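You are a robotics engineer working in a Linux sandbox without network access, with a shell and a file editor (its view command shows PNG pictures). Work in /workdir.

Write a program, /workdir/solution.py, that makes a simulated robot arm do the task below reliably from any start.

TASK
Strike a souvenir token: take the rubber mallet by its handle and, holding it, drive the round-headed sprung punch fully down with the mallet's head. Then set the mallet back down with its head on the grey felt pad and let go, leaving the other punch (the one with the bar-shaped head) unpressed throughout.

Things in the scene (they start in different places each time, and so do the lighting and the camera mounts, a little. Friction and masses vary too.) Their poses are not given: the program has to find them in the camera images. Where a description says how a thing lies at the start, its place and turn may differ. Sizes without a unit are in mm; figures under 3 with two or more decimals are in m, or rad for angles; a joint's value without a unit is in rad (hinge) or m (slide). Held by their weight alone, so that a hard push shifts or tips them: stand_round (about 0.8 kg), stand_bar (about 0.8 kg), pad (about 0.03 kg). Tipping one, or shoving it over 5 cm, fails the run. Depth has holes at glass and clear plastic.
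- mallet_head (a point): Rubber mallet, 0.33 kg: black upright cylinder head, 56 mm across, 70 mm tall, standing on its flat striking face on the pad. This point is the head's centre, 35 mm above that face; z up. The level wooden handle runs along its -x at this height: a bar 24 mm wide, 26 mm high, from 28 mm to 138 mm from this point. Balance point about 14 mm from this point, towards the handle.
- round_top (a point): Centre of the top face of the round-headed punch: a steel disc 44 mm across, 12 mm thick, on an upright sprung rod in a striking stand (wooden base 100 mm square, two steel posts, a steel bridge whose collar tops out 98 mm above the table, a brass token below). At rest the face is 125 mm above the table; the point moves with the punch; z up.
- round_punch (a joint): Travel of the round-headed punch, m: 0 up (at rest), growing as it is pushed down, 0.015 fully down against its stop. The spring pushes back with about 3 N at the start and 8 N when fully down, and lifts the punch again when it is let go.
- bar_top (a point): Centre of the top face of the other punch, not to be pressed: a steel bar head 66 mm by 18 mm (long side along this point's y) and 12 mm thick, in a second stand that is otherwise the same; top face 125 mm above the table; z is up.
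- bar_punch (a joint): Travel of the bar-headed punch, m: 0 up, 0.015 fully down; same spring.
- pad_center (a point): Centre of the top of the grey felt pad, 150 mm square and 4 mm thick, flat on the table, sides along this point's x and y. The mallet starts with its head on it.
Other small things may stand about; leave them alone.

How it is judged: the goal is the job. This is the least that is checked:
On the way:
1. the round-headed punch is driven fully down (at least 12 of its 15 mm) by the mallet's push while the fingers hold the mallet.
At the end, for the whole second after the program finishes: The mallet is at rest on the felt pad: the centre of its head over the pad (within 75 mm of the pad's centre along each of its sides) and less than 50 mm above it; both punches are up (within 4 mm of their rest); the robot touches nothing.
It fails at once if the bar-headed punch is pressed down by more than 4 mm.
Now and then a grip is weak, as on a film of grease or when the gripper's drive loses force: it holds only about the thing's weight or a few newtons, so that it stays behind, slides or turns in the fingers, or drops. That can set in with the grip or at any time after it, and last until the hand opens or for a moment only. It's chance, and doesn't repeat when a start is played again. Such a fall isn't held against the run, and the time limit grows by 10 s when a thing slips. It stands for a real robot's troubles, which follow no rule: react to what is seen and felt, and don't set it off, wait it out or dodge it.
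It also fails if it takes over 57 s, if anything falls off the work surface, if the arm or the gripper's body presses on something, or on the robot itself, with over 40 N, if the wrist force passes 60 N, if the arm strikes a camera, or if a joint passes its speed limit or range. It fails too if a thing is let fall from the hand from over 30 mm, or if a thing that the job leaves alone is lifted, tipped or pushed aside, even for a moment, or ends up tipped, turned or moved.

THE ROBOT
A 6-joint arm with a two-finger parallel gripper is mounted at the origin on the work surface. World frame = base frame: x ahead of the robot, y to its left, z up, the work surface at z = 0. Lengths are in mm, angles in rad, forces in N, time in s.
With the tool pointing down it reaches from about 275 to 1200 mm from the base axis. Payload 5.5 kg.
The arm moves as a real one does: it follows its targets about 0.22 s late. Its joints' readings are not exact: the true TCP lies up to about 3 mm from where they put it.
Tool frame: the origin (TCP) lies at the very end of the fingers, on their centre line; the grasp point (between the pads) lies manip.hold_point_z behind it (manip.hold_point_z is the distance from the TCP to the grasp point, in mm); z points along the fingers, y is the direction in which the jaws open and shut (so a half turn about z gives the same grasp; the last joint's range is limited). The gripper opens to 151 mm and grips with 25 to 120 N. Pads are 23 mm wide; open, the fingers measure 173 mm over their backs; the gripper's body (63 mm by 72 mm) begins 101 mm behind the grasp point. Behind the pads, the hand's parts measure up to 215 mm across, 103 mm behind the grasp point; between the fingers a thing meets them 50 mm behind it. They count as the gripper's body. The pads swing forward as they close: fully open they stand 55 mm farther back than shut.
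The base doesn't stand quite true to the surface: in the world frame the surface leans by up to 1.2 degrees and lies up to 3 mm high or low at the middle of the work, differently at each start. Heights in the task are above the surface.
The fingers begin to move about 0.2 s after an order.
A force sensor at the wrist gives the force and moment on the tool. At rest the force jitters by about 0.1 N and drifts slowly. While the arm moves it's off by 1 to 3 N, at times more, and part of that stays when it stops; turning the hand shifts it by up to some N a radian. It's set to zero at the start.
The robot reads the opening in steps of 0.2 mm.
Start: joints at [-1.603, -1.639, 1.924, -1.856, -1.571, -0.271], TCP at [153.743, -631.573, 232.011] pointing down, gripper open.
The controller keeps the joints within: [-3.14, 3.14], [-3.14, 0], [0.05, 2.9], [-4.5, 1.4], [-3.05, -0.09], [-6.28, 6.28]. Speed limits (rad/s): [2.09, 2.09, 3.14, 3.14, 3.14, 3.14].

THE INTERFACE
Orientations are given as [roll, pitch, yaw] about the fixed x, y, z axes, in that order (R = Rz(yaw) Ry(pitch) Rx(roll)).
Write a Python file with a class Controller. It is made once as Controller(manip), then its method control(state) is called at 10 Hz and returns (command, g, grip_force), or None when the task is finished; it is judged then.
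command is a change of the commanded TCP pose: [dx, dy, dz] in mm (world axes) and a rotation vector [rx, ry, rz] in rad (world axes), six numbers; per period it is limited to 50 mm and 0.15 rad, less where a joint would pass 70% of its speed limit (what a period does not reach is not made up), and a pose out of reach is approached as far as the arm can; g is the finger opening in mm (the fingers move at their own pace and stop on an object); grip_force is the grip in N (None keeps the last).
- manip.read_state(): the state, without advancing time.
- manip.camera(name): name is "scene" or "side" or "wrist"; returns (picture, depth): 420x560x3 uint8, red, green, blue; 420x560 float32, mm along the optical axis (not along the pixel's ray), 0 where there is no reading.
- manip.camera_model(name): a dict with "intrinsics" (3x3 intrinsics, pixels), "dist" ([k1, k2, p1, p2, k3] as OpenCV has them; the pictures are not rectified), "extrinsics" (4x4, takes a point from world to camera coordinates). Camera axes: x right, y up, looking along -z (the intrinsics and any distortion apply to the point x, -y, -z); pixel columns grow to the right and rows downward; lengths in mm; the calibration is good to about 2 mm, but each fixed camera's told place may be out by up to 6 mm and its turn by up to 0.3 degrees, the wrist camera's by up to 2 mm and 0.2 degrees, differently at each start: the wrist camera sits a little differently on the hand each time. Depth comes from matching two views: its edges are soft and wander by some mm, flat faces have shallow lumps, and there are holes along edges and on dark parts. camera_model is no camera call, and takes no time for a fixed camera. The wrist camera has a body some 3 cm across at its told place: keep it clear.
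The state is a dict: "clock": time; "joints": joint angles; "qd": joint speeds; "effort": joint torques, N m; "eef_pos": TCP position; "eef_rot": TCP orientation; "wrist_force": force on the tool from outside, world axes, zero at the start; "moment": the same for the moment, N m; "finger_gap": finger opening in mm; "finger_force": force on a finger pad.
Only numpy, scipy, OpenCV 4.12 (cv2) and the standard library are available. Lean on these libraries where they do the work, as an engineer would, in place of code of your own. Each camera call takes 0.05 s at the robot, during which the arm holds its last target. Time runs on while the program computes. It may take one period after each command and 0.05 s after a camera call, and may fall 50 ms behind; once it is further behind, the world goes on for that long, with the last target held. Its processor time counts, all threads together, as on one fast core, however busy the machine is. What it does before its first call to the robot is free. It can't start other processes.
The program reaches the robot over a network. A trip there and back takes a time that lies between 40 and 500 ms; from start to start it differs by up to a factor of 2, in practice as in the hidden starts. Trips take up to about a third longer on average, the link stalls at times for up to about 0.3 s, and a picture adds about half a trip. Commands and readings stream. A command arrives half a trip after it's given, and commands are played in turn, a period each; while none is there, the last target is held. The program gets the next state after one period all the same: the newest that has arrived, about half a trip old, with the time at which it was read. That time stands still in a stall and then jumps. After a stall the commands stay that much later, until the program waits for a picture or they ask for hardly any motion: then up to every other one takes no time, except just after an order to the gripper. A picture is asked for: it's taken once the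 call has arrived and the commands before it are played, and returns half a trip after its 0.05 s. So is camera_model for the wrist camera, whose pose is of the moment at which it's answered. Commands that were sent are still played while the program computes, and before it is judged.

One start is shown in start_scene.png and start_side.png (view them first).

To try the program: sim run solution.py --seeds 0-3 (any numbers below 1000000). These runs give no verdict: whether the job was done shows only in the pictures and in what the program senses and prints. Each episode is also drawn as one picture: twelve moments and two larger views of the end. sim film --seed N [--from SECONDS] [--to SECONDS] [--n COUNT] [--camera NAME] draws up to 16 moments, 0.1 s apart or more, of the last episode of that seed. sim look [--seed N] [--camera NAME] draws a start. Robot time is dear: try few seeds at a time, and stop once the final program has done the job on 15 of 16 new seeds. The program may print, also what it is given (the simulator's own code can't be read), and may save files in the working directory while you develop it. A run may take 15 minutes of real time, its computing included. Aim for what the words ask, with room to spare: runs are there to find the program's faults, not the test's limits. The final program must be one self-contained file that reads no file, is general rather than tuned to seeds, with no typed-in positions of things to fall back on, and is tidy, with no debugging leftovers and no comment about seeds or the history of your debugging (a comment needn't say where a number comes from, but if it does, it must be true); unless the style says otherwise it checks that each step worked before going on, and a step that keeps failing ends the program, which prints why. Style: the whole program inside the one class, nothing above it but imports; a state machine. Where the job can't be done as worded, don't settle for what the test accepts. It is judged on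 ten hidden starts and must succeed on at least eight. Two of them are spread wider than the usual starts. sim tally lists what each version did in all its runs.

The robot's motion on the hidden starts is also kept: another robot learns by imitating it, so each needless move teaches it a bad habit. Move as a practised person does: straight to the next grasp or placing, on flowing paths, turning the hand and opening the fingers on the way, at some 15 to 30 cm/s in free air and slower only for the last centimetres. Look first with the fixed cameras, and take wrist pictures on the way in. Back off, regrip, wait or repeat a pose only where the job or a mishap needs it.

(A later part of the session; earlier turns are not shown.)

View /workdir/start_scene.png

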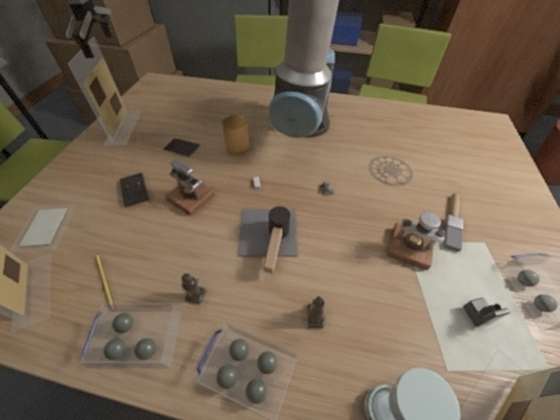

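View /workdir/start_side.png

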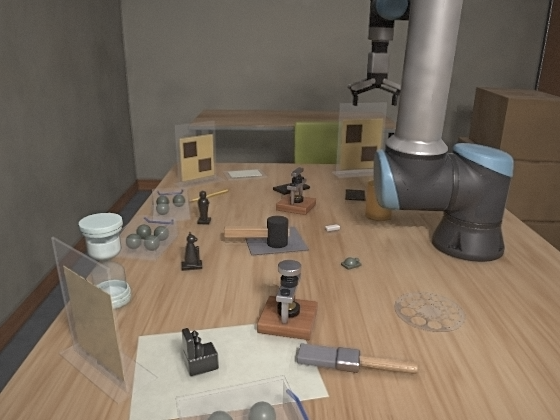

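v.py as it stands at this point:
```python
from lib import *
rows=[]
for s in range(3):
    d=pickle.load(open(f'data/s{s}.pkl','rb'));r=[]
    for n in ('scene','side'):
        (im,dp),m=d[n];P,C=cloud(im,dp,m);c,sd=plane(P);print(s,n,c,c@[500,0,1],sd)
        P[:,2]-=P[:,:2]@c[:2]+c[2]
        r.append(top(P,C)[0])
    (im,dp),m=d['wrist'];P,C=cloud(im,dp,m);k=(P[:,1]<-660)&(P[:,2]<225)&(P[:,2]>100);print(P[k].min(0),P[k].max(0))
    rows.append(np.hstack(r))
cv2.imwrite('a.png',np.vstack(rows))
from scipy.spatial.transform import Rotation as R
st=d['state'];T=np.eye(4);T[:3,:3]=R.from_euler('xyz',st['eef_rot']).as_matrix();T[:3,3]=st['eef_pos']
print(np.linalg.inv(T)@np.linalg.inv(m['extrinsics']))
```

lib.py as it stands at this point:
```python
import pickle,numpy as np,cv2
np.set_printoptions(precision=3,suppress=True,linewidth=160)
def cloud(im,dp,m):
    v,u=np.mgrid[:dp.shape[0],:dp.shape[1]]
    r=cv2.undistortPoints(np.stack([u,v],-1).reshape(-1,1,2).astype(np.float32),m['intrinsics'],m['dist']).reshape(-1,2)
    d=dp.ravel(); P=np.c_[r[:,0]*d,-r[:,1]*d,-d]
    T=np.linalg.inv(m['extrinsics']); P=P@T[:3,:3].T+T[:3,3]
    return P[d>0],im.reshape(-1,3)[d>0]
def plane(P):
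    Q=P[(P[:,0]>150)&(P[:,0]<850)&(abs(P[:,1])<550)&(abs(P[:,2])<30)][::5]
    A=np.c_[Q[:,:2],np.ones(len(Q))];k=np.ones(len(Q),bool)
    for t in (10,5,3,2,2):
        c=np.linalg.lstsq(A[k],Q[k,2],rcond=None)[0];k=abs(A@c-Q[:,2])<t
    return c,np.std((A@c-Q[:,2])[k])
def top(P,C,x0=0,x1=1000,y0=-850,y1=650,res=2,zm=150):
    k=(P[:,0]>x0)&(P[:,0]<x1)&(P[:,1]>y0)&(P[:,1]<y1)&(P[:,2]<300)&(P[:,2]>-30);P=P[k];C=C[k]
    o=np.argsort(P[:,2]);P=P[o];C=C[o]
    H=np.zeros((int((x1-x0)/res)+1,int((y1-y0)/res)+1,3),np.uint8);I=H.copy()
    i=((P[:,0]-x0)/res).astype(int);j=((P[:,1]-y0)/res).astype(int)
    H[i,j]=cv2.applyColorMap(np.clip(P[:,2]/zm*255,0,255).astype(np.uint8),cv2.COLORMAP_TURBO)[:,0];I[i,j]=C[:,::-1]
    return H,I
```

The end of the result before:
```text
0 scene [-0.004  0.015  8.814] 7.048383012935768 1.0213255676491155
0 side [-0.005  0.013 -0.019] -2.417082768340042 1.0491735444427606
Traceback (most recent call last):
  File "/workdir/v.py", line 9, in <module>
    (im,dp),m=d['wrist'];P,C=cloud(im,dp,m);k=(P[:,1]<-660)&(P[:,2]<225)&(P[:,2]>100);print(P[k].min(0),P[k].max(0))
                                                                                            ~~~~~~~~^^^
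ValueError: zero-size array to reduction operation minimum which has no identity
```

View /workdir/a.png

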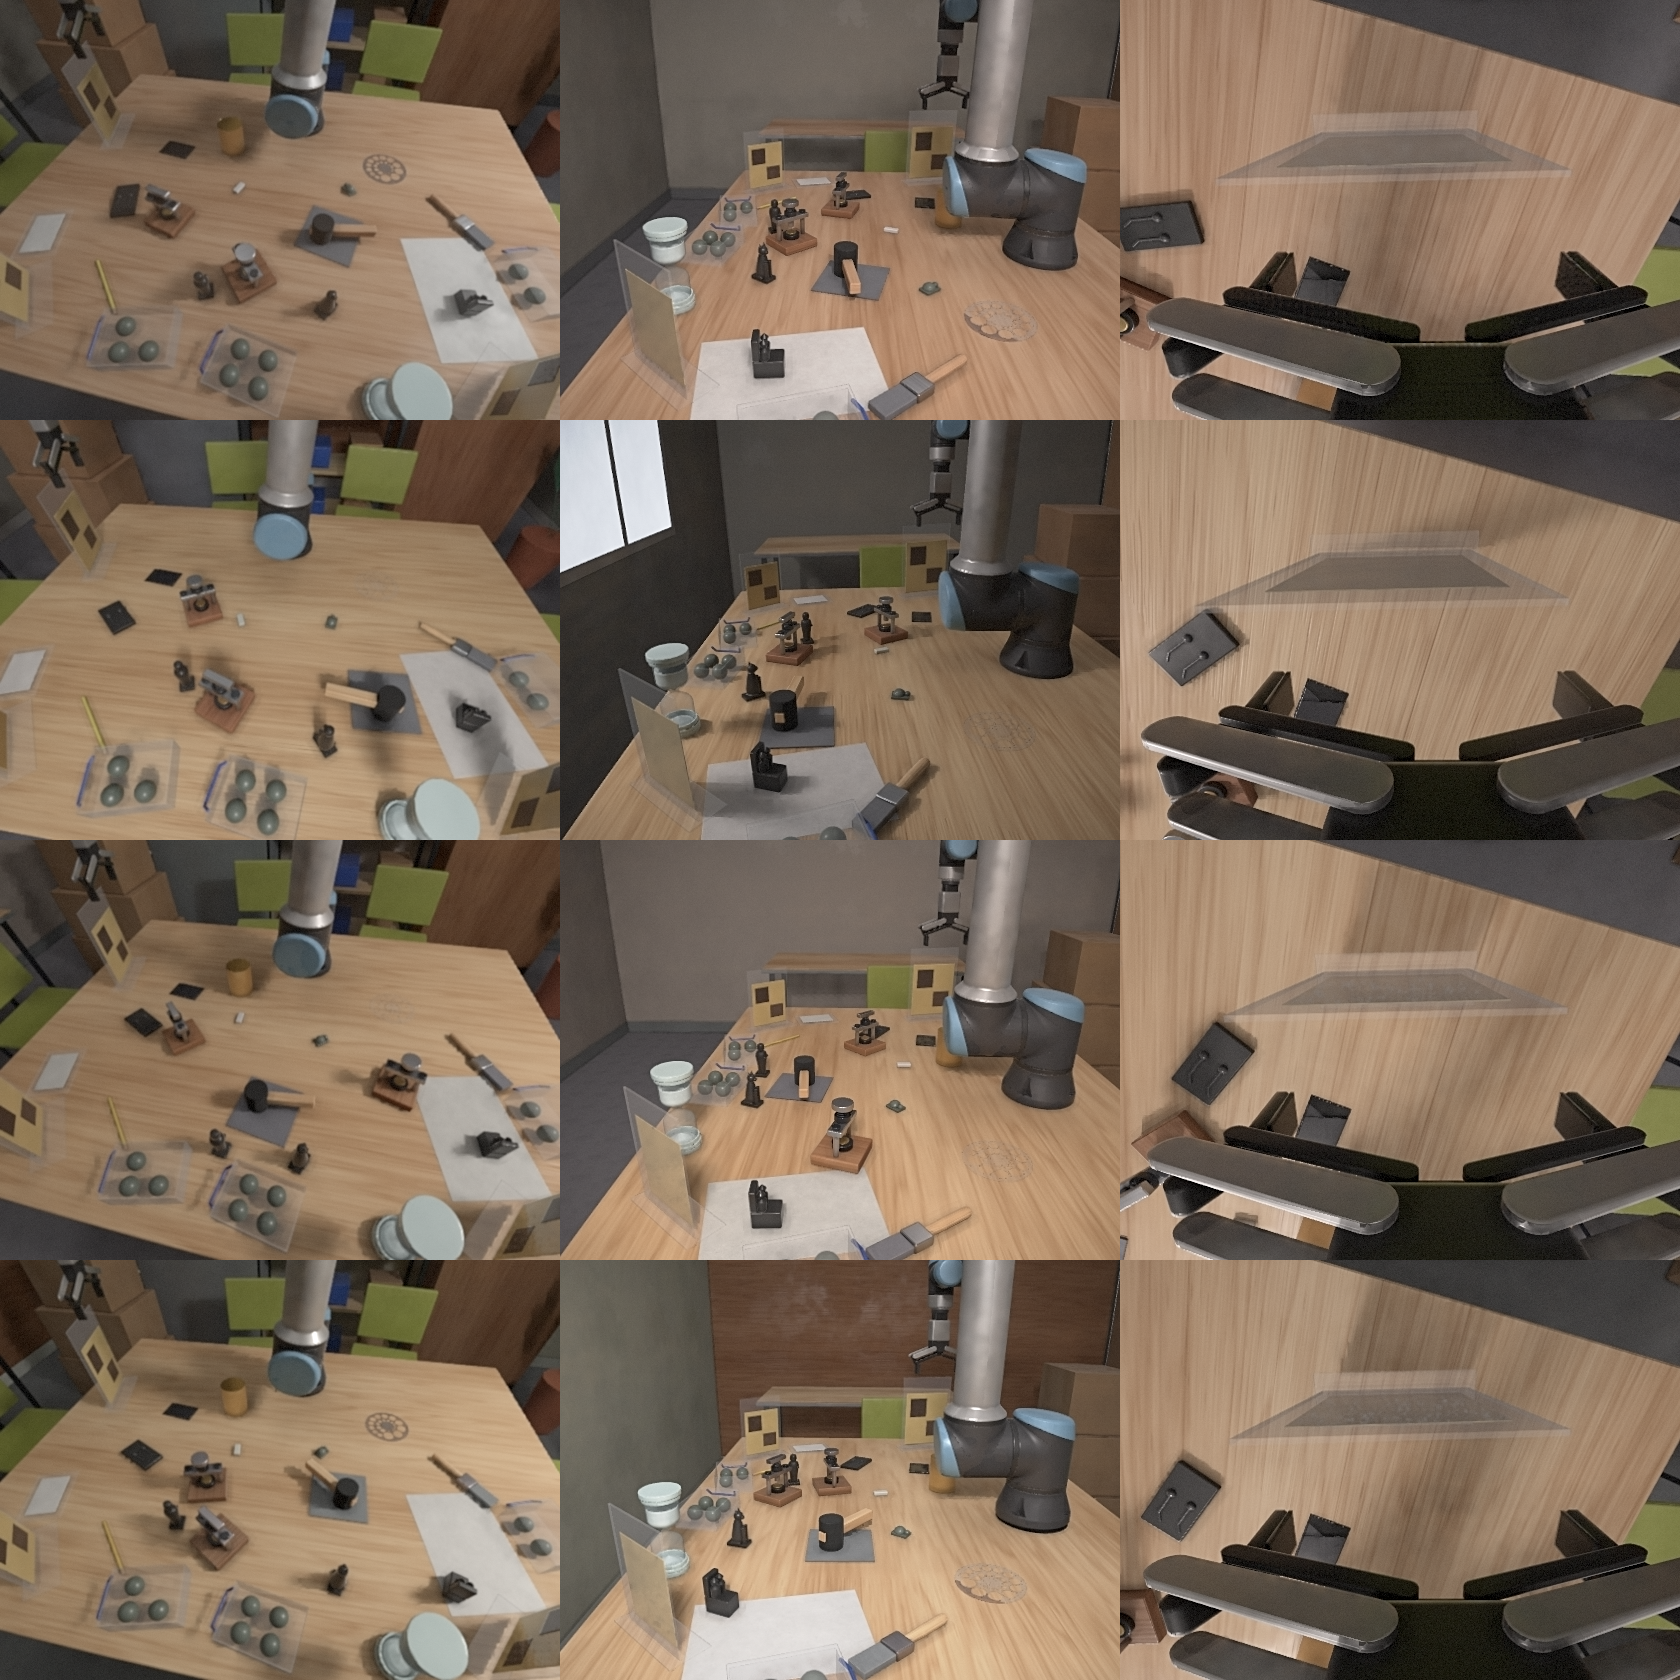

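```bash
cd /workdir; sed -i 's/;k=(P\[:,1\]<-660.*//' v.py; python v.py
```

View /workdir/a.png

```text
0 scene [-0.004  0.015  8.814] 7.048383012935768 1.0213255676491155
0 side [-0.005  0.013 -0.019] -2.417082768340042 1.0491735444427606
1 scene [-0.015  0.002  1.653] -5.629101029522683 1.0132734961735437
1 side [-0.019 -0.002  8.087] -1.1722270977931846 1.0682827887082862
2 scene [ 0.006  0.02  -8.997] -6.188712545122311 1.0074759198297853
2 side [ 0.008  0.015 -8.993] -4.866775138660858 1.050595260167697
[[   0.       0.938    0.346   95.366]
 [   1.      -0.001    0.001  -15.974]
 [   0.001    0.346   -0.938 -222.762]
 [   0.       0.       0.       1.   ]]
```

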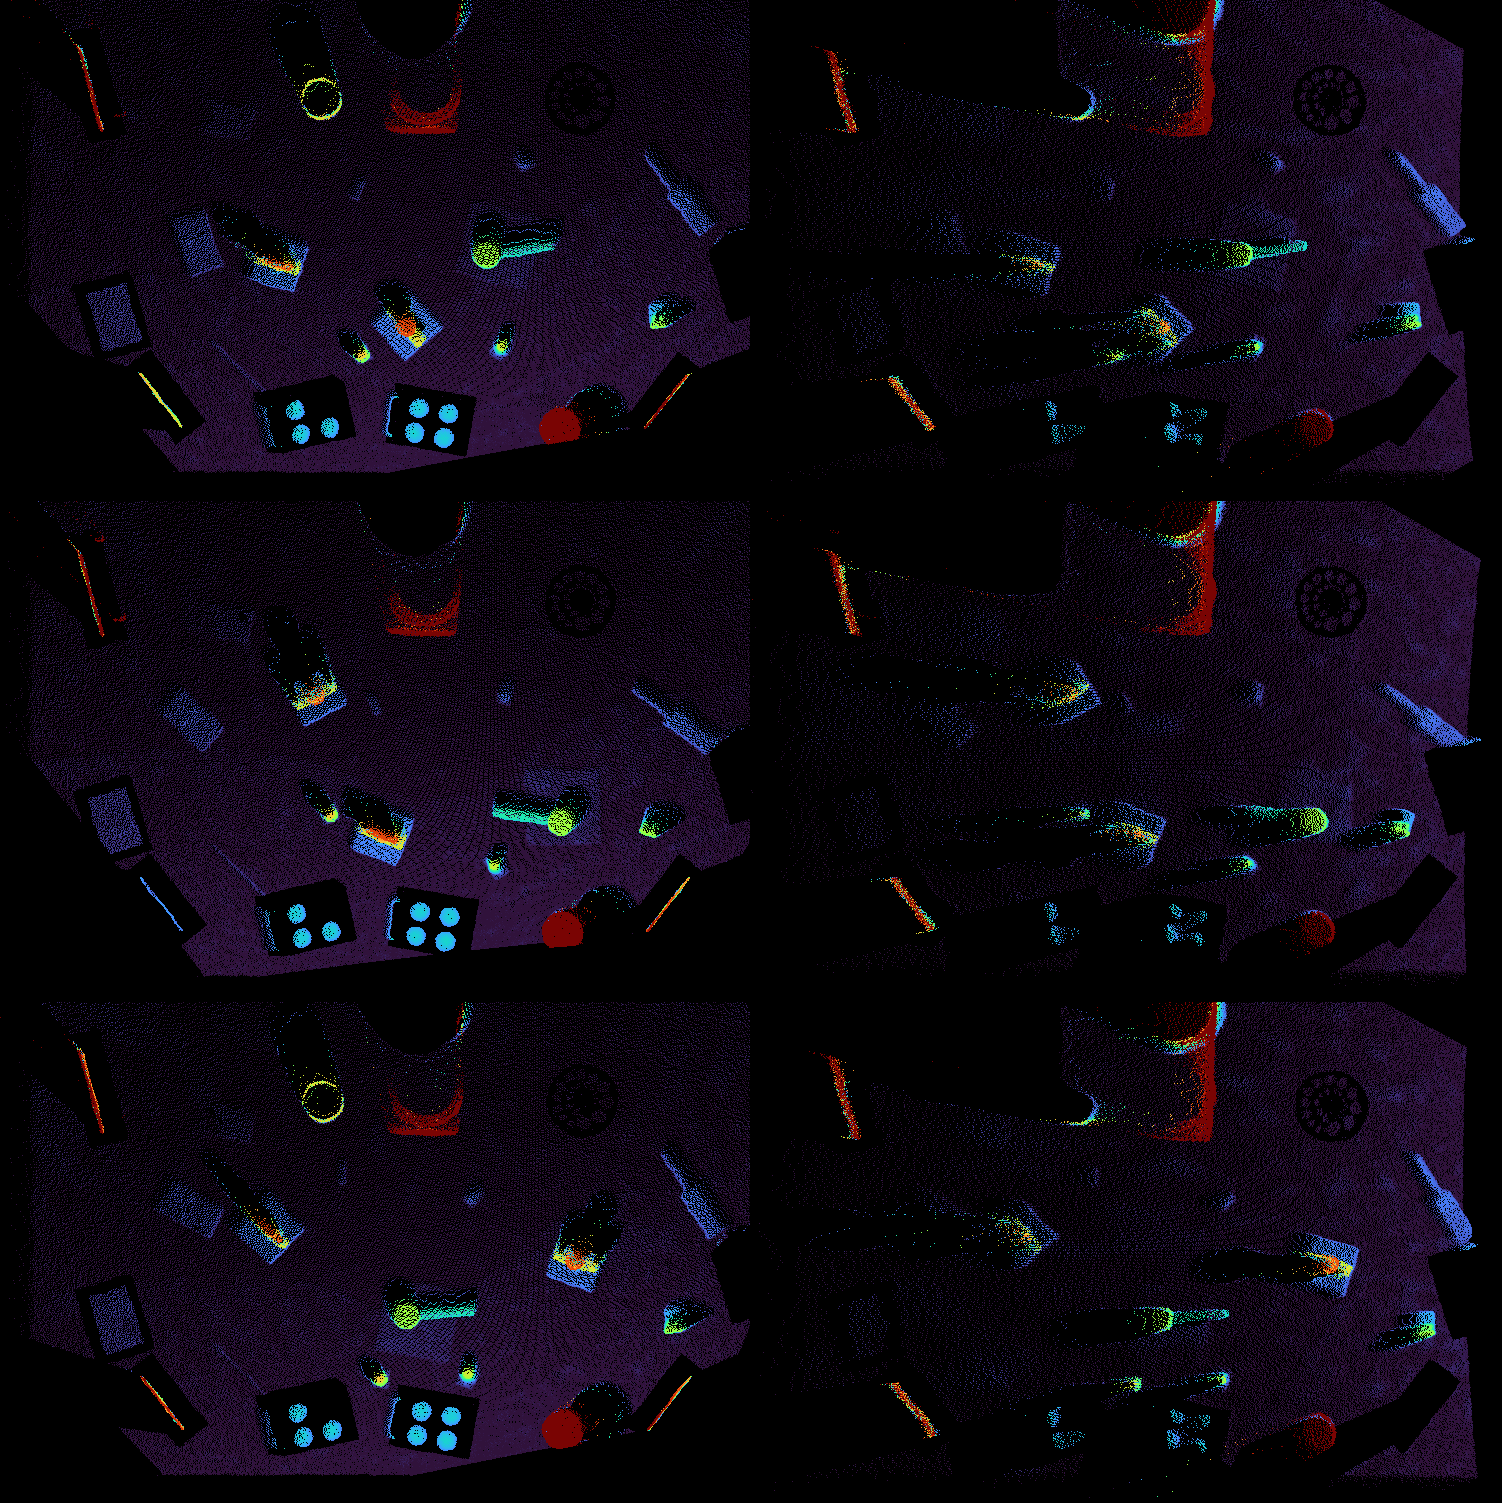

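```bash
cd /workdir; cat > v.py <<'E'
from lib import *
from scipy import ndimage as ni
rows=[]
for s in range(4):
    d=pickle.load(open(f'data/s{s}.pkl','rb'));cl={}
    for n in ('scene','side'):
        (im,dp),m=d[n];P,C=cloud(im,dp,m);c,sd=plane(P)
        P[:,2]-=P[:,:2]@c[:2]+c[2];cl[n]=(P,C)
    P,C=cl['scene'];Q=P[(P[:,2]>108)&(P[:,2]<135)&(P[:,0]>300)&(P[:,0]<750)&(abs(P[:,1])<450)]
    from scipy.cluster.hierarchy import fclusterdata
    l=fclusterdata(Q[:,:2],20,'distance');r=[]
    for i in set(l):
        q=Q[l==i];c=q.mean(0);print(s,len(q),c,np.sqrt(np.linalg.eigvalsh(np.cov(q[:,:2].T))),np.percentile(q[:,2],[50,90]))
        for n in cl:
            P,C=cl[n];k=(abs(P[:,:2]-c[:2]).max(1)<80);p=P[k];p=p[np.argsort(p[:,2])]
            H=np.zeros((400,400,3),np.uint8);col=cv2.applyColorMap(np.clip(p[:,2]/135*255,0,255).astype(np.uint8),cv2.COLORMAP_TURBO)[:,0]
            for a,b in zip(p,col): cv2.circle(H,(int((a[1]-c[1])*2.5+200),int((a[0]-c[0])*2.5+200)),3,b.tolist(),-1)
            r.append(H)
    rows.append(np.hstack(r[:4]))
    P,C=cl['side'];k=(P[:,1]<-600)&(P[:,1]>-750)&(P[:,0]>50)&(P[:,0]<300)&(P[:,2]<270);print('sign',np.percentile(P[k,2],[90,95,99]))
cv2.imwrite('a.png',np.vstack(rows))
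E
python v.py
```

View /workdir/a.png

```text
0 277 [655.303 -37.103 123.036] [ 9.758 11.456] [124.697 126.111]
0 161 [ 528.992 -293.28   121.003] [ 5.263 18.493] [123.087 125.716]
sign [199.561 208.52  214.605]
1 311 [669.52  -84.3   122.642] [ 5.699 18.689] [125.055 127.239]
1 152 [ 390.337 -217.639  121.81 ] [10.065 12.904] [123.839 125.665]
sign [197.888 207.229 214.287]
2 248 [518.608 299.231 122.782] [10.28  11.958] [124.688 126.753]
2 115 [ 459.63  -308.28   121.653] [ 4.713 20.403] [123.961 126.375]
sign [199.505 207.295 213.993]
3 211 [ 543.808 -191.396  121.416] [10.124 11.742] [122.897 124.636]
3 266 [ 690.496 -113.341  122.205] [ 5.289 19.486] [124.559 126.416]
sign [202.838 210.635 217.435]
```

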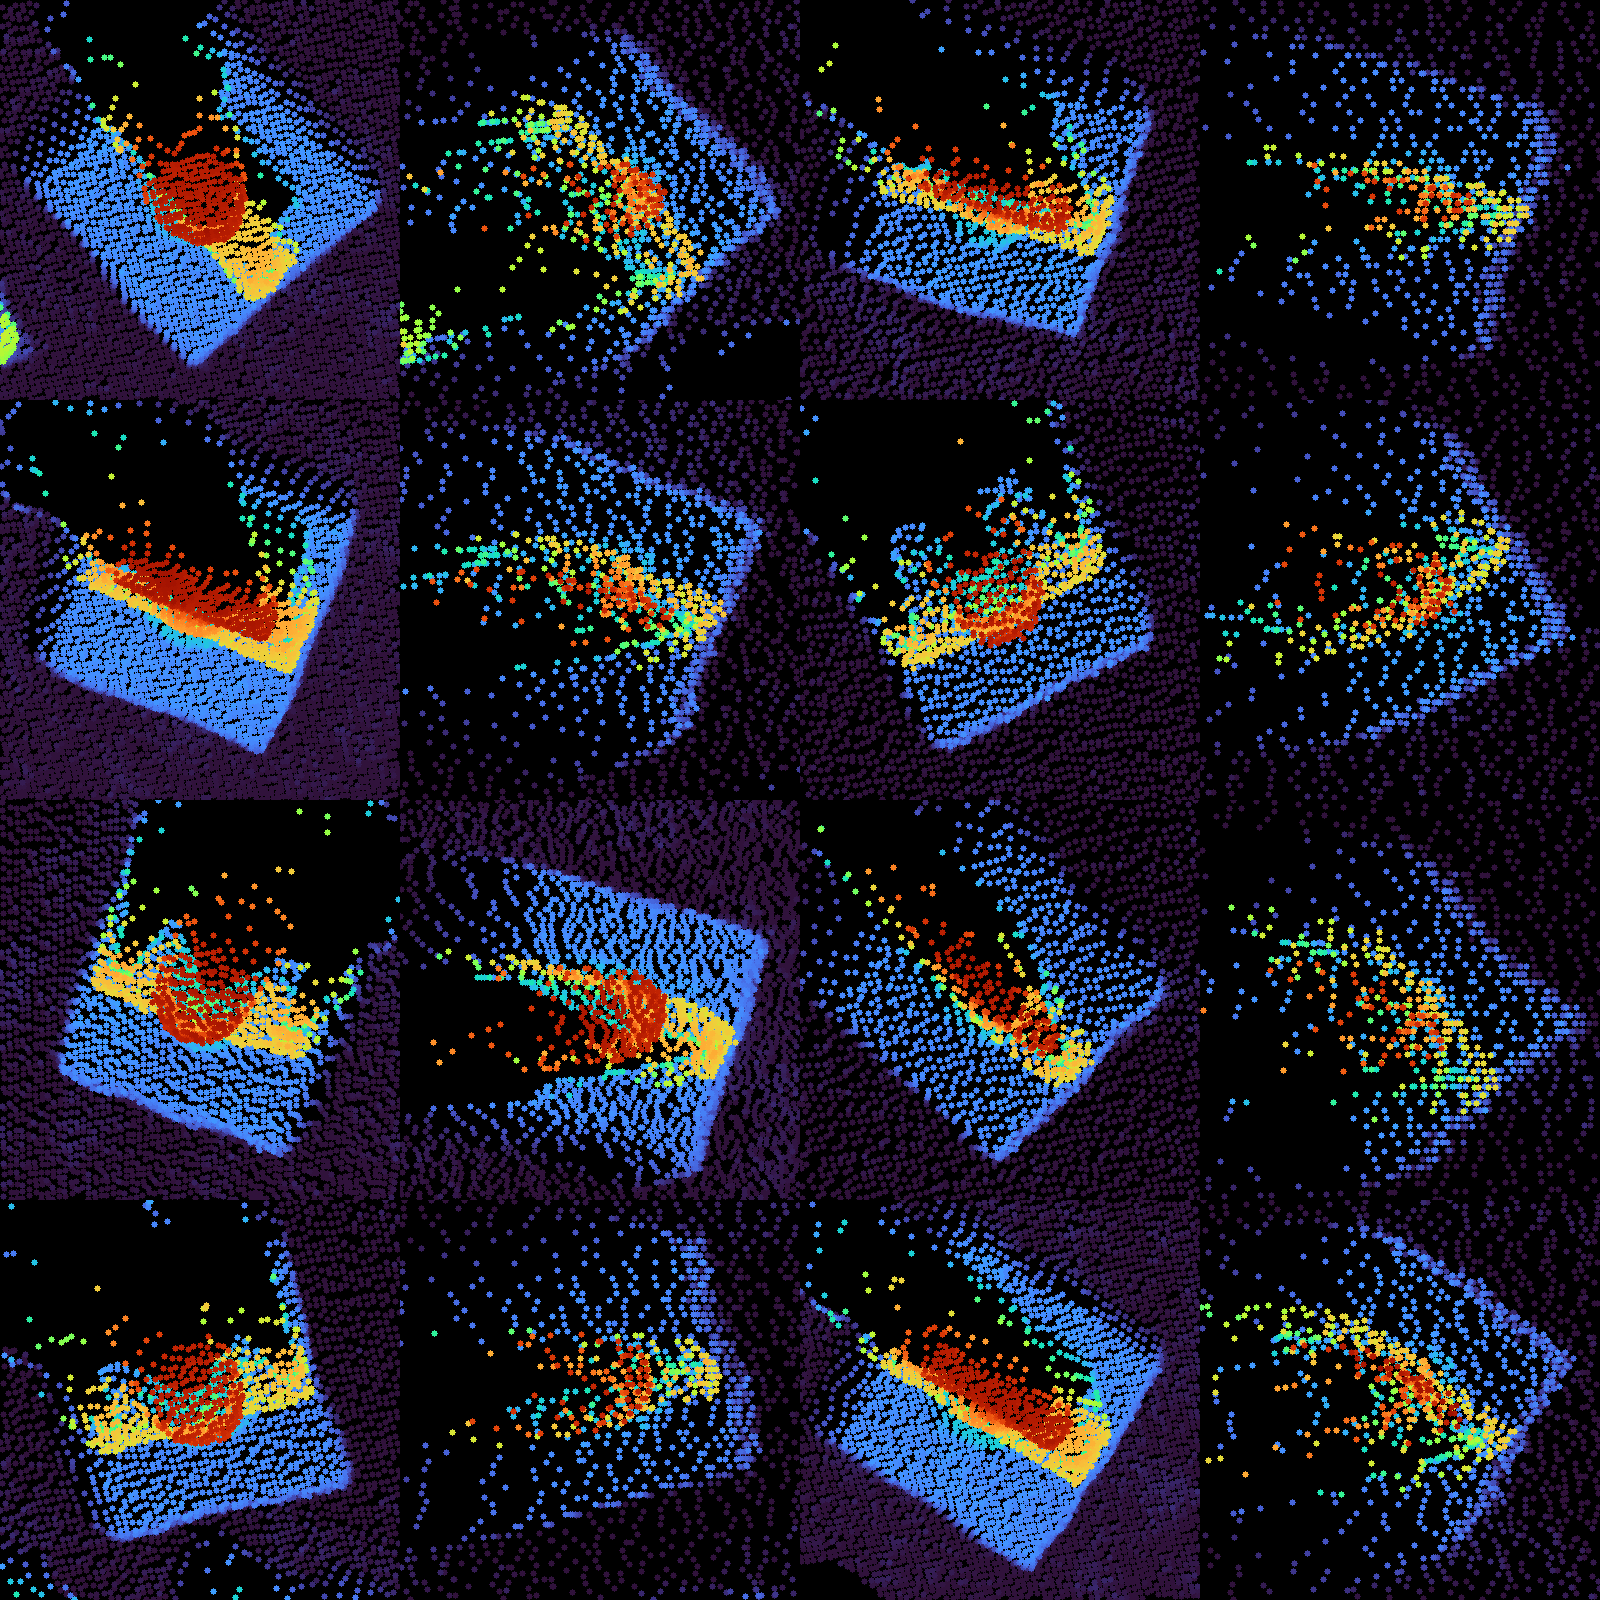

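```bash
cd /workdir; cat > solution.py <<'E'
from collections import Counter, deque

import cv2
import numpy as np
from scipy import ndimage
from scipy.optimize import least_squares
from scipy.spatial.transform import Rotation


class Controller:
    """Presses the round punch with the mallet and puts the mallet back on its pad.

    A state machine: self.phase is the method for the present state.
    A hand pose is [x, y, z, yaw, pitch] of the grasp point; at pitch 0 the fingers point down.
    The hand frame has x along the handle towards the head, y across the jaws and z up.
    A mallet pose is [x, y, z, yaw, pitch, roll] of the head's centre; pitch > 0 is head down.
    """

    HEAD_RADIUS = 28.0
    HEAD_HALF_HEIGHT = 35.0
    HANDLE_END = 138.0
    HANDLE_HALF_SECTION = (12.0, 13.0)
    PUNCH_HEIGHT = 125.0
    PUNCH_TRAVEL = 15.0

    GRASP_FROM_HEAD = 47.0
    OPEN_GAP = 64.0
    FIRM_GRIP = 110.0
    LIGHT_GRIP = 25.0

    PERIOD = 0.1
    SPEED = 280.0
    ACCELERATION = 700.0
    TURN_RATE = 1.1
    CLEARANCE = 52.0

    def __init__(self, manip):
        self.manip = manip
        self.phase = self.survey
        self.path = deque()
        self.tries = Counter()
        self.state = manip.read_state()
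        self.since = 0.0
        self.gap = self.state["finger_gap"]
        self.grip_force = self.FIRM_GRIP
        self.hand_to_tool = Rotation.from_euler("x", np.pi)
        self.target = self.measured_hand()
        self.models = {}

    def control(self, state):
        self.state = state
        phase = None
        while self.phase is not None and self.phase != phase:
            phase = self.phase
            phase()
        if self.phase is None:
            return None
        p0, r0 = self.tool_pose(self.target)
        if self.path:
            self.target = self.path.popleft()
        p1, r1 = self.tool_pose(self.target)
        return np.r_[p1 - p0, (r1 * r0.inv()).as_rotvec()], self.gap, self.grip_force

    def enter(self, phase):
        self.phase = phase
        self.since = self.state["clock"]

    def stop(self, message):
        print(message)
        self.phase = None

    # ---- states

    def survey(self):
        self.models = {name: self.manip.camera_model(name) for name in ("scene", "side", "wrist")}
        self.start_tool = self.tool_pose(self.target)
        points, colours = self.look("scene")
        self.table = self.fit_table(points)
        points[:, 2] -= self.table_z(points)
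        self.round, self.bar = self.find_punches(points)
        self.mallet = self.find_mallet(points, colours)
        print(self.round, self.bar, self.mallet, self.table)
        self.seen = self.mallet.copy()
        self.mallet[2] += self.table_z(self.mallet)
        grasp = self.grasp_pose()
        swing = np.arctan2(grasp[1], grasp[0]) - np.arctan2(self.target[1], self.target[0])
        if abs(self.wrap(grasp[3] - self.target[3] - swing / 2)) > np.pi / 2:
            self.hand_to_tool = Rotation.from_euler("z", np.pi) * self.hand_to_tool
            self.target[3] += np.pi
        grasp = self.grasp_pose()
        self.move([self.at_height(grasp, self.target[2]), self.raised(grasp, 100)], end_speed=60)
        self.enter(self.approach)

    def approach(self):
        if len(self.path) < 14:
            self.gap = self.OPEN_GAP
        if self.path:
            return
        points, colours = self.look("wrist")
        hand = self.measured_hand()
        points = points[points[:, 2] < -25]
        points = self.attitude(hand).apply(points) + hand[:3]
        near = points[self.mallet_distance(points, self.mallet) < 20]
        plane = self.fit_table(points)
        near = near[near[:, 2] > near[:, :2] @ plane[:2] + plane[2] + 12]
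        self.mallet, quality = self.fit_mallet(near, self.mallet, [0, 1, 2, 3, 4])
        print("wrist", self.mallet, quality, plane, self.mallet[2] - self.mallet[:2] @ plane[:2] - plane[2])
        shift = self.mallet[:3] - self.seen[:3]
        self.table[2] += shift[2] - self.table_z(self.mallet)
        self.round += shift[:2]
        self.home = self.mallet.copy()
        grasp = self.grasp_pose()
        self.move([self.raised(grasp, 45), grasp], speed=160, start_speed=60)
        self.enter(self.descend)

    def descend(self):
        if not self.path:
            self.gap = 0.0
            self.enter(self.grip)

    def grip(self):
        if self.state["finger_force"] > 20 and self.state["finger_gap"] < 30:
            self.pick = self.target.copy()
            yaw = self.target[3]
            xy = self.round - (self.GRASP_FROM_HEAD - 4) * np.array([np.cos(yaw), np.sin(yaw)])
            self.touch = np.r_[xy, self.table_z(self.round) + 160, yaw, 0]
            top = self.raised(self.touch, self.CLEARANCE)
            self.move([self.at_height(self.target, top[2] + 10), top])
            self.enter(self.carry)

    def carry(self):
        if self.path:
            return
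        self.look("wrist")
        self.move([self.raised(self.touch, 8)], speed=120, end_speed=30)
        self.move([self.raised(self.touch, -8)], speed=30, start_speed=30, end_speed=8)
        self.move([self.raised(self.touch, -22)], speed=8, start_speed=8, end_speed=8)
        self.base = self.state["wrist_force"][2]
        self.enter(self.press)

    def press(self):
        if self.state["wrist_force"][2] - self.base > 12 or not self.path:
            self.path.clear()
            z = self.touch[2] + self.CLEARANCE + 10
            self.move([self.at_height(self.target, z), self.at_height(self.pick, z), self.raised(self.pick, 55)], end_speed=60)
            self.enter(self.bring_back)

    def bring_back(self):
        if self.path:
            return
        self.look("wrist")
        self.move([self.raised(self.pick, 8)], speed=120, start_speed=60, end_speed=25)
        self.move([self.raised(self.pick, -0.5)], speed=25, start_speed=25)
        self.enter(self.set_down)

    def set_down(self):
        if not self.path and abs(self.measured_hand()[2] - self.target[2]) < 1:
            self.gap = self.OPEN_GAP
            self.enter(self.release)

    def release(self):
        if self.state["finger_gap"] > 40:
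            self.move([self.raised(self.target, 100)])
            self.enter(self.withdraw)

    def withdraw(self):
        if not self.path and abs(self.measured_hand()[2] - self.target[2]) < 0.5:
            self.look("wrist")
            self.stop("Done")

    # ---- geometry and motion

    @staticmethod
    def wrap(angle):
        return (angle + np.pi) % (2 * np.pi) - np.pi

    @staticmethod
    def attitude(pose):
        return Rotation.from_euler("ZYX"[:len(pose) - 3], pose[3:])

    @staticmethod
    def at_height(pose, z):
        return np.r_[pose[:2], z, pose[3:]]

    def raised(self, pose, dz):
        return self.at_height(pose, pose[2] + dz)

    def table_z(self, place):
        return place[..., :2] @ self.table[:2] + self.table[2]

    def tool_pose(self, hand):
        rotation = self.attitude(hand) * self.hand_to_tool
        return hand[:3] + rotation.apply([0, 0, self.manip.hold_point_z]), rotation

    def measured_hand(self):
        rotation = Rotation.from_euler("xyz", self.state["eef_rot"])
        point = self.state["eef_pos"] - rotation.apply([0, 0, self.manip.hold_point_z])
        return np.r_[point, (rotation * self.hand_to_tool.inv()).as_euler("ZYX")[:2]]

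    def grasp_pose(self):
        point = self.mallet[:3] + self.attitude(self.mallet).apply([-self.GRASP_FROM_HEAD, 0, 0])
        return np.r_[point, self.mallet[3], 0.0]

    def move(self, waypoints, speed=SPEED, start_speed=0.0, end_speed=0.0):
        """Queue a move through hand poses, with rounded corners and bounded acceleration."""
        knots = np.array([self.path[-1] if self.path else self.target, *waypoints])
        knots[:, 3] = np.unwrap(knots[:, 3])
        legs = np.diff(knots, axis=0)
        share = np.full(len(legs), 0.5)
        share[[0, -1]] = 0.8
        share = np.minimum(share, 160 / np.maximum(np.linalg.norm(legs[:, :3], axis=1), 1))
        u = np.linspace(0, 1, 20)[:, None]
        corners = [knots[i] - (1 - u) ** 2 * share[i - 1] * legs[i - 1] + u ** 2 * share[i] * legs[i]
                   for i in range(1, len(legs))]
        curve = np.vstack([knots[0], *corners, knots[-1]])
        weights = [1, 1, 1] + [speed / self.TURN_RATE] * 2
        arc = np.r_[0, np.cumsum(np.linalg.norm(np.diff(curve, axis=0) * weights, axis=1) + 1e-6)]
        edges = np.linspace(0, arc[-1], 400)
        middle = (edges[1:] + edges[:-1]) / 2
        pace = np.sqrt(np.minimum(start_speed ** 2 + 2 * self.ACCELERATION * middle,
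                                  end_speed ** 2 + 2 * self.ACCELERATION * (arc[-1] - middle)))
        times = np.r_[0, np.cumsum(np.diff(edges) / np.minimum(pace, speed))]
        ticks = np.linspace(0, times[-1], int(np.ceil(times[-1] / self.PERIOD)) + 1)[1:]
        along = np.interp(ticks, times, edges)
        self.path.extend(np.column_stack([np.interp(along, arc, column) for column in curve.T]))

    # ---- perception

    def look(self, name):
        """Points and colours off depth edges: in the world frame, or the hand's for the wrist camera."""
        picture, depth = self.manip.camera(name)
        self.state = self.manip.read_state()
        model = self.models[name]
        smooth = cv2.medianBlur(depth, 3)
        spread = cv2.morphologyEx(smooth, cv2.MORPH_GRADIENT, np.ones((3, 3), np.uint8))
        valid = (depth > 0) & (depth < 1800) & (spread < 10 * depth / model["intrinsics"][0, 0])
        stride = 3 if name == "wrist" else 1
        rows, columns = np.array(np.nonzero(valid[::stride, ::stride])) * stride
        pixels = np.column_stack([columns, rows]).astype(np.float32)[:, None]
        rays = cv2.undistortPoints(pixels, model["intrinsics"], model["dist"])[:, 0]
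        points = np.c_[rays[:, 0], -rays[:, 1], -np.ones(len(rays))] * depth[rows, columns, None]
        points = (points - model["extrinsics"][:3, 3]) @ model["extrinsics"][:3, :3]
        if name == "wrist":
            position, rotation = self.start_tool
            points = (self.hand_to_tool * rotation.inv()).apply(points - position)
        return points, picture[rows, columns].astype(float)

    @staticmethod
    def fit_table(points):
        """The plane z = a x + b y + c of the work surface."""
        low = points[(np.abs(points[:, 2]) < 35) & (np.hypot(points[:, 0], points[:, 1]) < 950)]
        low = low[::len(low) // 3000 + 1]
        design = np.c_[low[:, :2], np.ones(len(low))]
        keep = np.ones(len(low), bool)
        for tolerance in (10, 5, 3, 2, 2, 2):
            plane = np.linalg.lstsq(design[keep], low[keep, 2], rcond=None)[0]
            keep = np.abs(design @ plane - low[:, 2]) < tolerance
        return plane

    @staticmethod
    def clusters(points, cell=6.0, least=25):
        """Groups of points within the arm's reach that touch when seen from above."""
        radius = np.hypot(points[:, 0], points[:, 1])
        points = points[(radius > 230) & (radius < 1100)]
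        cells = tuple(((points[:, :2] + 1100) / cell).astype(int).T)
        grid = np.zeros((int(2200 / cell) + 1,) * 2, bool)
        grid[cells] = True
        labels = ndimage.label(grid, np.ones((3, 3)))[0][cells]
        return [points[labels == label] for label in np.flatnonzero(np.bincount(labels) >= least)]

    def find_punches(self, points):
        """Centres of the round and the bar head, told apart by their spread; heights are above the table."""
        heads = []
        for group in self.clusters(points[(points[:, 2] > 110) & (points[:, 2] < 170)]):
            centre = group[:, :2].mean(axis=0)
            if np.abs(np.percentile(group[:, 2], [50, 95]) - self.PUNCH_HEIGHT).max() < 8:
                top = group[group[:, 2] > np.median(group[:, 2]) - 3, :2].astype(np.float32)
                centre = np.array(cv2.minEnclosingCircle(top)[0])
                heads.append((centre, np.sqrt(np.linalg.eigvalsh(np.cov(group[:, :2].T)))))
        found = []
        for expected in ([10.5, 11.5], [5.0, 18.5]):
            errors = [np.linalg.norm(spread - expected) for _, spread in heads]
            print(errors)
            found.append(heads[np.argmin(errors)][0] if heads and min(errors) < 4.4 else None)
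        return found

    def mallet_parts(self, points, pose):
        """Signed distances of points from the head and from the handle, and the points in the mallet's frame."""
        local = self.attitude(pose).apply(points - pose[:3], inverse=True)
        half = self.HANDLE_END / 2
        head = np.c_[np.hypot(local[:, 0], local[:, 1]) - self.HEAD_RADIUS,
                     np.abs(local[:, 2]) - self.HEAD_HALF_HEIGHT]
        handle = np.abs(local + [half, 0, 0]) - [half, *self.HANDLE_HALF_SECTION]
        head, handle = (np.linalg.norm(np.maximum(q, 0), axis=1) + np.minimum(q.max(axis=1), 0)
                        for q in (head, handle))
        return head, handle, local

    def mallet_distance(self, points, pose):
        return np.minimum(*self.mallet_parts(points, pose)[:2])

    def fit_mallet(self, points, guess, free):
        """Fit the free entries of a mallet pose to points; also gives the share of them that it explains."""
        if len(points) < 30:
            return guess, 0.0
        points = points[::len(points) // 500 + 1]
        scale = np.array([1, 1, 1, 0.02, 0.02, 0.02])[free]

        def pose_at(step):
            pose = guess.copy()
            pose[free] += step * scale
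            return pose

        def residuals(step):
            return np.r_[self.mallet_distance(points, pose_at(step)), 0.15 * step]

        fit = least_squares(residuals, np.zeros(len(free)), loss="cauchy", f_scale=2.0, x_scale=5.0, ftol=1e-3, max_nfev=20)
        return pose_at(fit.x), np.mean(np.abs(fit.fun[:len(points)]) < 3.5)

    def find_mallet(self, points, colours):
        """The pose of the mallet, standing or lying, from a black head with a wooden bar beside it."""
        brightness = np.median(colours[np.abs(points[:, 2]) < 3, 0])
        keep = (points[:, 2] > 12) & (points[:, 2] < 105)
        points, colours = points[keep], colours[keep]
        dark = colours.max(axis=1) < 0.45 * brightness
        wood = points[(colours[:, 0] > 0.5 * brightness) & (colours[:, 0] > 1.2 * colours[:, 2])]
        angles = np.radians(np.arange(0, 360, 4))
        best, best_score = None, 0.3
        for group in self.clusters(points[dark & (points[:, 2] > 40)]):
            top = np.percentile(group[:, 2], 90)
            centre = np.median(group[group[:, 2] > top - 10, :2], axis=0)
            offsets = wood[np.abs(wood[:, 2] - (top - 28)) < 18, :2] - centre
            offsets = offsets[np.abs(np.linalg.norm(offsets, axis=1) - 85) < 50]
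            if len(offsets) < 20:
                continue
            along = offsets @ [np.cos(angles), np.sin(angles)]
            across = offsets @ [-np.sin(angles), np.cos(angles)]
            yaw = angles[np.argmax(((along < 0) * np.maximum(1 - (across / 16) ** 2, 0)).sum(axis=0))]
            for roll, below_top in ((0.0, self.HEAD_HALF_HEIGHT), (np.pi / 2, self.HEAD_RADIUS)):
                guess = np.r_[centre, top - below_top, yaw, 0.0, roll]
                near = points[self.mallet_distance(points, guess) < 15]
                pose, explained = self.fit_mallet(near, guess, [0, 1, 2, 3, 4])
                head, handle, local = self.mallet_parts(near, pose)
                handle_seen = len(np.unique(local[(np.abs(handle) < 3.5) & (head > 2), 0] // 10)) / 11
                head_seen = len(np.unique(local[np.abs(head) < 3.5] // 10, axis=0)) / 60
                score = explained * min(handle_seen, 1) * min(head_seen, 1)
                print("   cand", pose.round(2), round(explained, 2), round(handle_seen, 2), round(head_seen, 2), round(score, 2))
                if score > best_score:
                    best, best_score = pose, score
        return best
E
cat > wrap.txt <<'E'

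import pickle, os, time
Base = Controller
class Spy:
    def __init__(s, m, log): s.m=m; s.log=log; s.hold_point_z=m.hold_point_z
    def read_state(s): return s.m.read_state()
    def camera_model(s,n):
        r=s.m.camera_model(n); s.log['models'].setdefault(n,r); return r
    def camera(s,n):
        a=s.m.read_state(); r=s.m.camera(n); s.log['pics'].append((n,r,a,s.m.read_state(),s.c.phase.__name__)); return r
class Controller(Base):
    def __init__(s,m):
        np.set_printoptions(precision=2,suppress=True,linewidth=160)
        s.log={'models':{},'pics':[],'t':[]}; sp=Spy(m,s.log); sp.c=s; s.seq=[]; Base.__init__(s,sp)
    def enter(s,p):
        s.seq.append(f"{p.__name__}@{s.state['clock']:.1f}"); Base.enter(s,p)
    def hook(s,r): return r
    def control(s,st):
        try: r=s.hook(Base.control(s,st))
        except Exception:
            import traceback; print(traceback.format_exc()); r=None
        s.log['t'].append((st,s.phase.__name__ if s.phase else '',s.target.copy(),s.gap))
        if r is None or st['clock']>55:
            s.log['h2t']=s.hand_to_tool.as_matrix()
            e=s.log['models']['scene']['extrinsics']; f=f"data/r{int(abs(e[0,3]*1000))%100000}_{os.getpid()}.pkl"
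            pickle.dump(s.log,open(f,'wb')); print(f,' '.join(s.seq)); return None
        return r
E
cat > off.py <<'E'
from lib import *
import sys,time,importlib,solution
class M:
    hold_point_z=18.
    def __init__(s,d): s.d=d
    def read_state(s): return s.d['state']
    def camera(s,n): return s.d[n][0]
    def camera_model(s,n): return s.d[n][1]
if __name__=='__main__':
  for i in range(4):
    d=pickle.load(open(f'data/s{i}.pkl','rb'));c=solution.Controller(M(d));t=time.process_time();c.control(d['state']);print(time.process_time()-t,len(c.path))
E
OMP_NUM_THREADS=1 python off.py
```

```text
[np.float64(8.217520337347391), np.float64(2.2383403212250985)]
[np.float64(2.6557813416017337), np.float64(9.006788452966568)]
   cand [ 131.64 -664.95   66.3     3.35    0.      0.  ] 0.45 1.0 0.48 0.22
   cand [ 129.15 -668.51   71.87    3.4     0.04    1.57] 0.43 1.0 0.4 0.17
   cand [507.7  124.27  37.8    4.87   0.     0.  ] 0.97 1.09 1.33 0.97
   cand [500.57 122.76  45.8    4.81  -0.07   1.57] 0.78 1.09 1.13 0.78
   cand [635.09 476.95  36.51   3.41   0.02   0.  ] 0.57 0.27 0.65 0.1
   cand [645.69 453.81  44.49   3.6   -0.02   1.57] 0.41 0.27 0.52 0.06
   cand [820.4  438.07  46.53   5.42  -0.08   0.  ] 0.56 0.73 0.68 0.28
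   cand [848.87 428.21  50.58   5.59  -0.08   1.57] 0.52 1.09 0.2 0.1
[655.383 -38.034] [ 528.613 -292.092] [507.7   124.273  37.797   4.875   0.001   0.   ] [-0.005  0.015  9.428]
0.11606108999999998 36
[np.float64(2.551211262412542), np.float64(8.406840514626241)]
[np.float64(9.398986775178049), np.float64(1.534431985491714)]
   cand [ 136.   -661.8    65.68    3.27   -0.      0.  ] 0.44 1.0 0.62 0.27
   cand [ 136.57 -667.42   69.86    3.38    0.02    1.57] 0.4 0.91 0.35 0.13
   cand [ 402.16 -205.49   59.1     1.92    0.05    0.  ] 0.4 0.18 0.95 0.07
   cand [ 403.9  -212.27   63.64    1.46    0.33    1.57] 0.56 0.36 0.68 0.14
   cand [640.45 273.96  39.03   1.41   0.     0.  ] 0.99 1.09 1.28 0.99
   cand [633.31 274.38  47.04   1.47  -0.07   1.57] 0.77 1.09 1.08 0.77
   cand [647.19 461.41  37.01   3.52   0.04   0.  ] 0.51 0.27 1.0 0.14
   cand [651.72 468.55  44.81   3.46   0.01   1.57] 0.46 0.36 0.63 0.11
   cand [715.22 150.28  47.01   5.66  -0.08   0.  ] 0.66 0.36 0.72 0.17
   cand [705.88 124.26  54.14   5.43   0.08   1.57] 0.48 0.55 0.32 0.08
   cand [847.52 481.71  59.4    5.74  -0.08   0.  ] 0.44 0.64 0.83 0.23
   cand [844.13 495.25  57.23   5.87   0.02   1.57] 0.41 0.55 0.65 0.14
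[ 389.25  -215.997] [668.652 -84.34 ] [640.448 273.964  39.033   1.408   0.004   0.   ] [-0.015  0.002  2.15 ]
0.11982642200000004 40
[np.float64(9.833224174167684), np.float64(1.352376099504408)]
[np.float64(1.3855711627495564), np.float64(8.960671341400584)]
   cand [ 138.95 -656.4    65.71    3.3     0.01    0.  ] 0.43 0.82 0.62 0.21
   cand [ 141.04 -660.99   69.88    3.39    0.08    1.57] 0.42 0.91 0.35 0.13
   cand [531.07 282.94  59.17   4.5   -0.06   0.  ] 0.51 0.18 1.22 0.09
   cand [537.13 288.31  61.57   5.04   0.35   1.57] 0.65 0.45 0.73 0.22
   cand [541.04 323.38  57.09   1.18  -0.18   0.  ] 0.51 0.55 1.03 0.28
   cand [536.71 328.    53.13   1.35   0.36   1.57] 0.44 0.64 0.73 0.21
   cand [624.87 -38.35  38.18   4.8    0.01   0.  ] 0.98 1.09 1.2 0.98
   cand [617.2  -36.98  46.44   4.73  -0.07   1.57] 0.8 1.09 1.12 0.8
   cand [644.33 481.94  35.63   3.39   0.03   0.  ] 0.31 0.36 0.6 0.07
   cand [645.37 516.52  44.65   3.11  -0.     1.57] 0.53 0.45 0.75 0.18
   cand [728.13  87.5   47.67   0.12  -0.09   0.  ] 0.69 0.36 0.62 0.16
   cand [731.06 109.39  55.36   0.32   0.06   1.57] 0.49 0.36 0.45 0.08
   cand [818.47 449.66  57.47   5.47  -0.16   0.  ] 0.45 0.73 0.7 0.23
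   cand [824.63 455.1   55.51   5.61   0.01   1.57] 0.43 0.82 0.47 0.16
[516.342 299.736] [ 457.446 -311.043] [624.869 -38.349  38.183   4.796   0.006   0.   ] [ 0.004  0.019 -8.141]
0.13033873000000007 33
[np.float64(1.5174699129252827), np.float64(8.752642451509177)]
[np.float64(8.680177715376258), np.float64(0.9762320153073947)]
   cand [ 142.37 -662.06   66.43    3.38    0.01    0.  ] 0.45 0.91 0.42 0.17
   cand [ 143.67 -664.12   70.97    3.43    0.07    1.57] 0.45 0.91 0.45 0.18
   cand [ 194.14 -216.2    60.3     3.55    0.01    0.  ] 0.46 0.18 0.48 0.04
   cand [ 149.7  -238.11   77.3     3.56   -0.14    1.57] 0.42 0.36 0.6 0.09
   cand [524.95 171.84  38.01   0.88   0.     0.  ] 0.99 1.09 1.15 0.99
   cand [519.61 176.55  46.     0.95  -0.07   1.57] 0.77 1.09 0.92 0.71
   cand [ 643.46 -242.35   55.15    5.71   -0.05    0.  ] 0.53 0.45 0.38 0.09
   cand [ 637.14 -249.52   65.63    5.61    0.06    1.57] 0.49 0.55 0.27 0.07
   cand [711.22 388.96  35.58   4.24   0.05   0.  ] 0.45 0.36 0.43 0.07
   cand [730.78 395.74  43.67   4.36   0.01   1.57] 0.36 0.18 0.52 0.03
   cand [848.58 480.35  58.58   5.83  -0.12   0.  ] 0.48 0.64 0.8 0.24
   cand [840.54 470.67  61.81   5.59  -0.16   1.57] 0.43 0.82 0.47 0.16
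[ 541.16  -193.022] [ 688.22  -114.697] [524.945 171.845  38.007   0.876   0.      0.   ] [  0.021   0.005 -13.42 ]
0.11696283000000007 41
```

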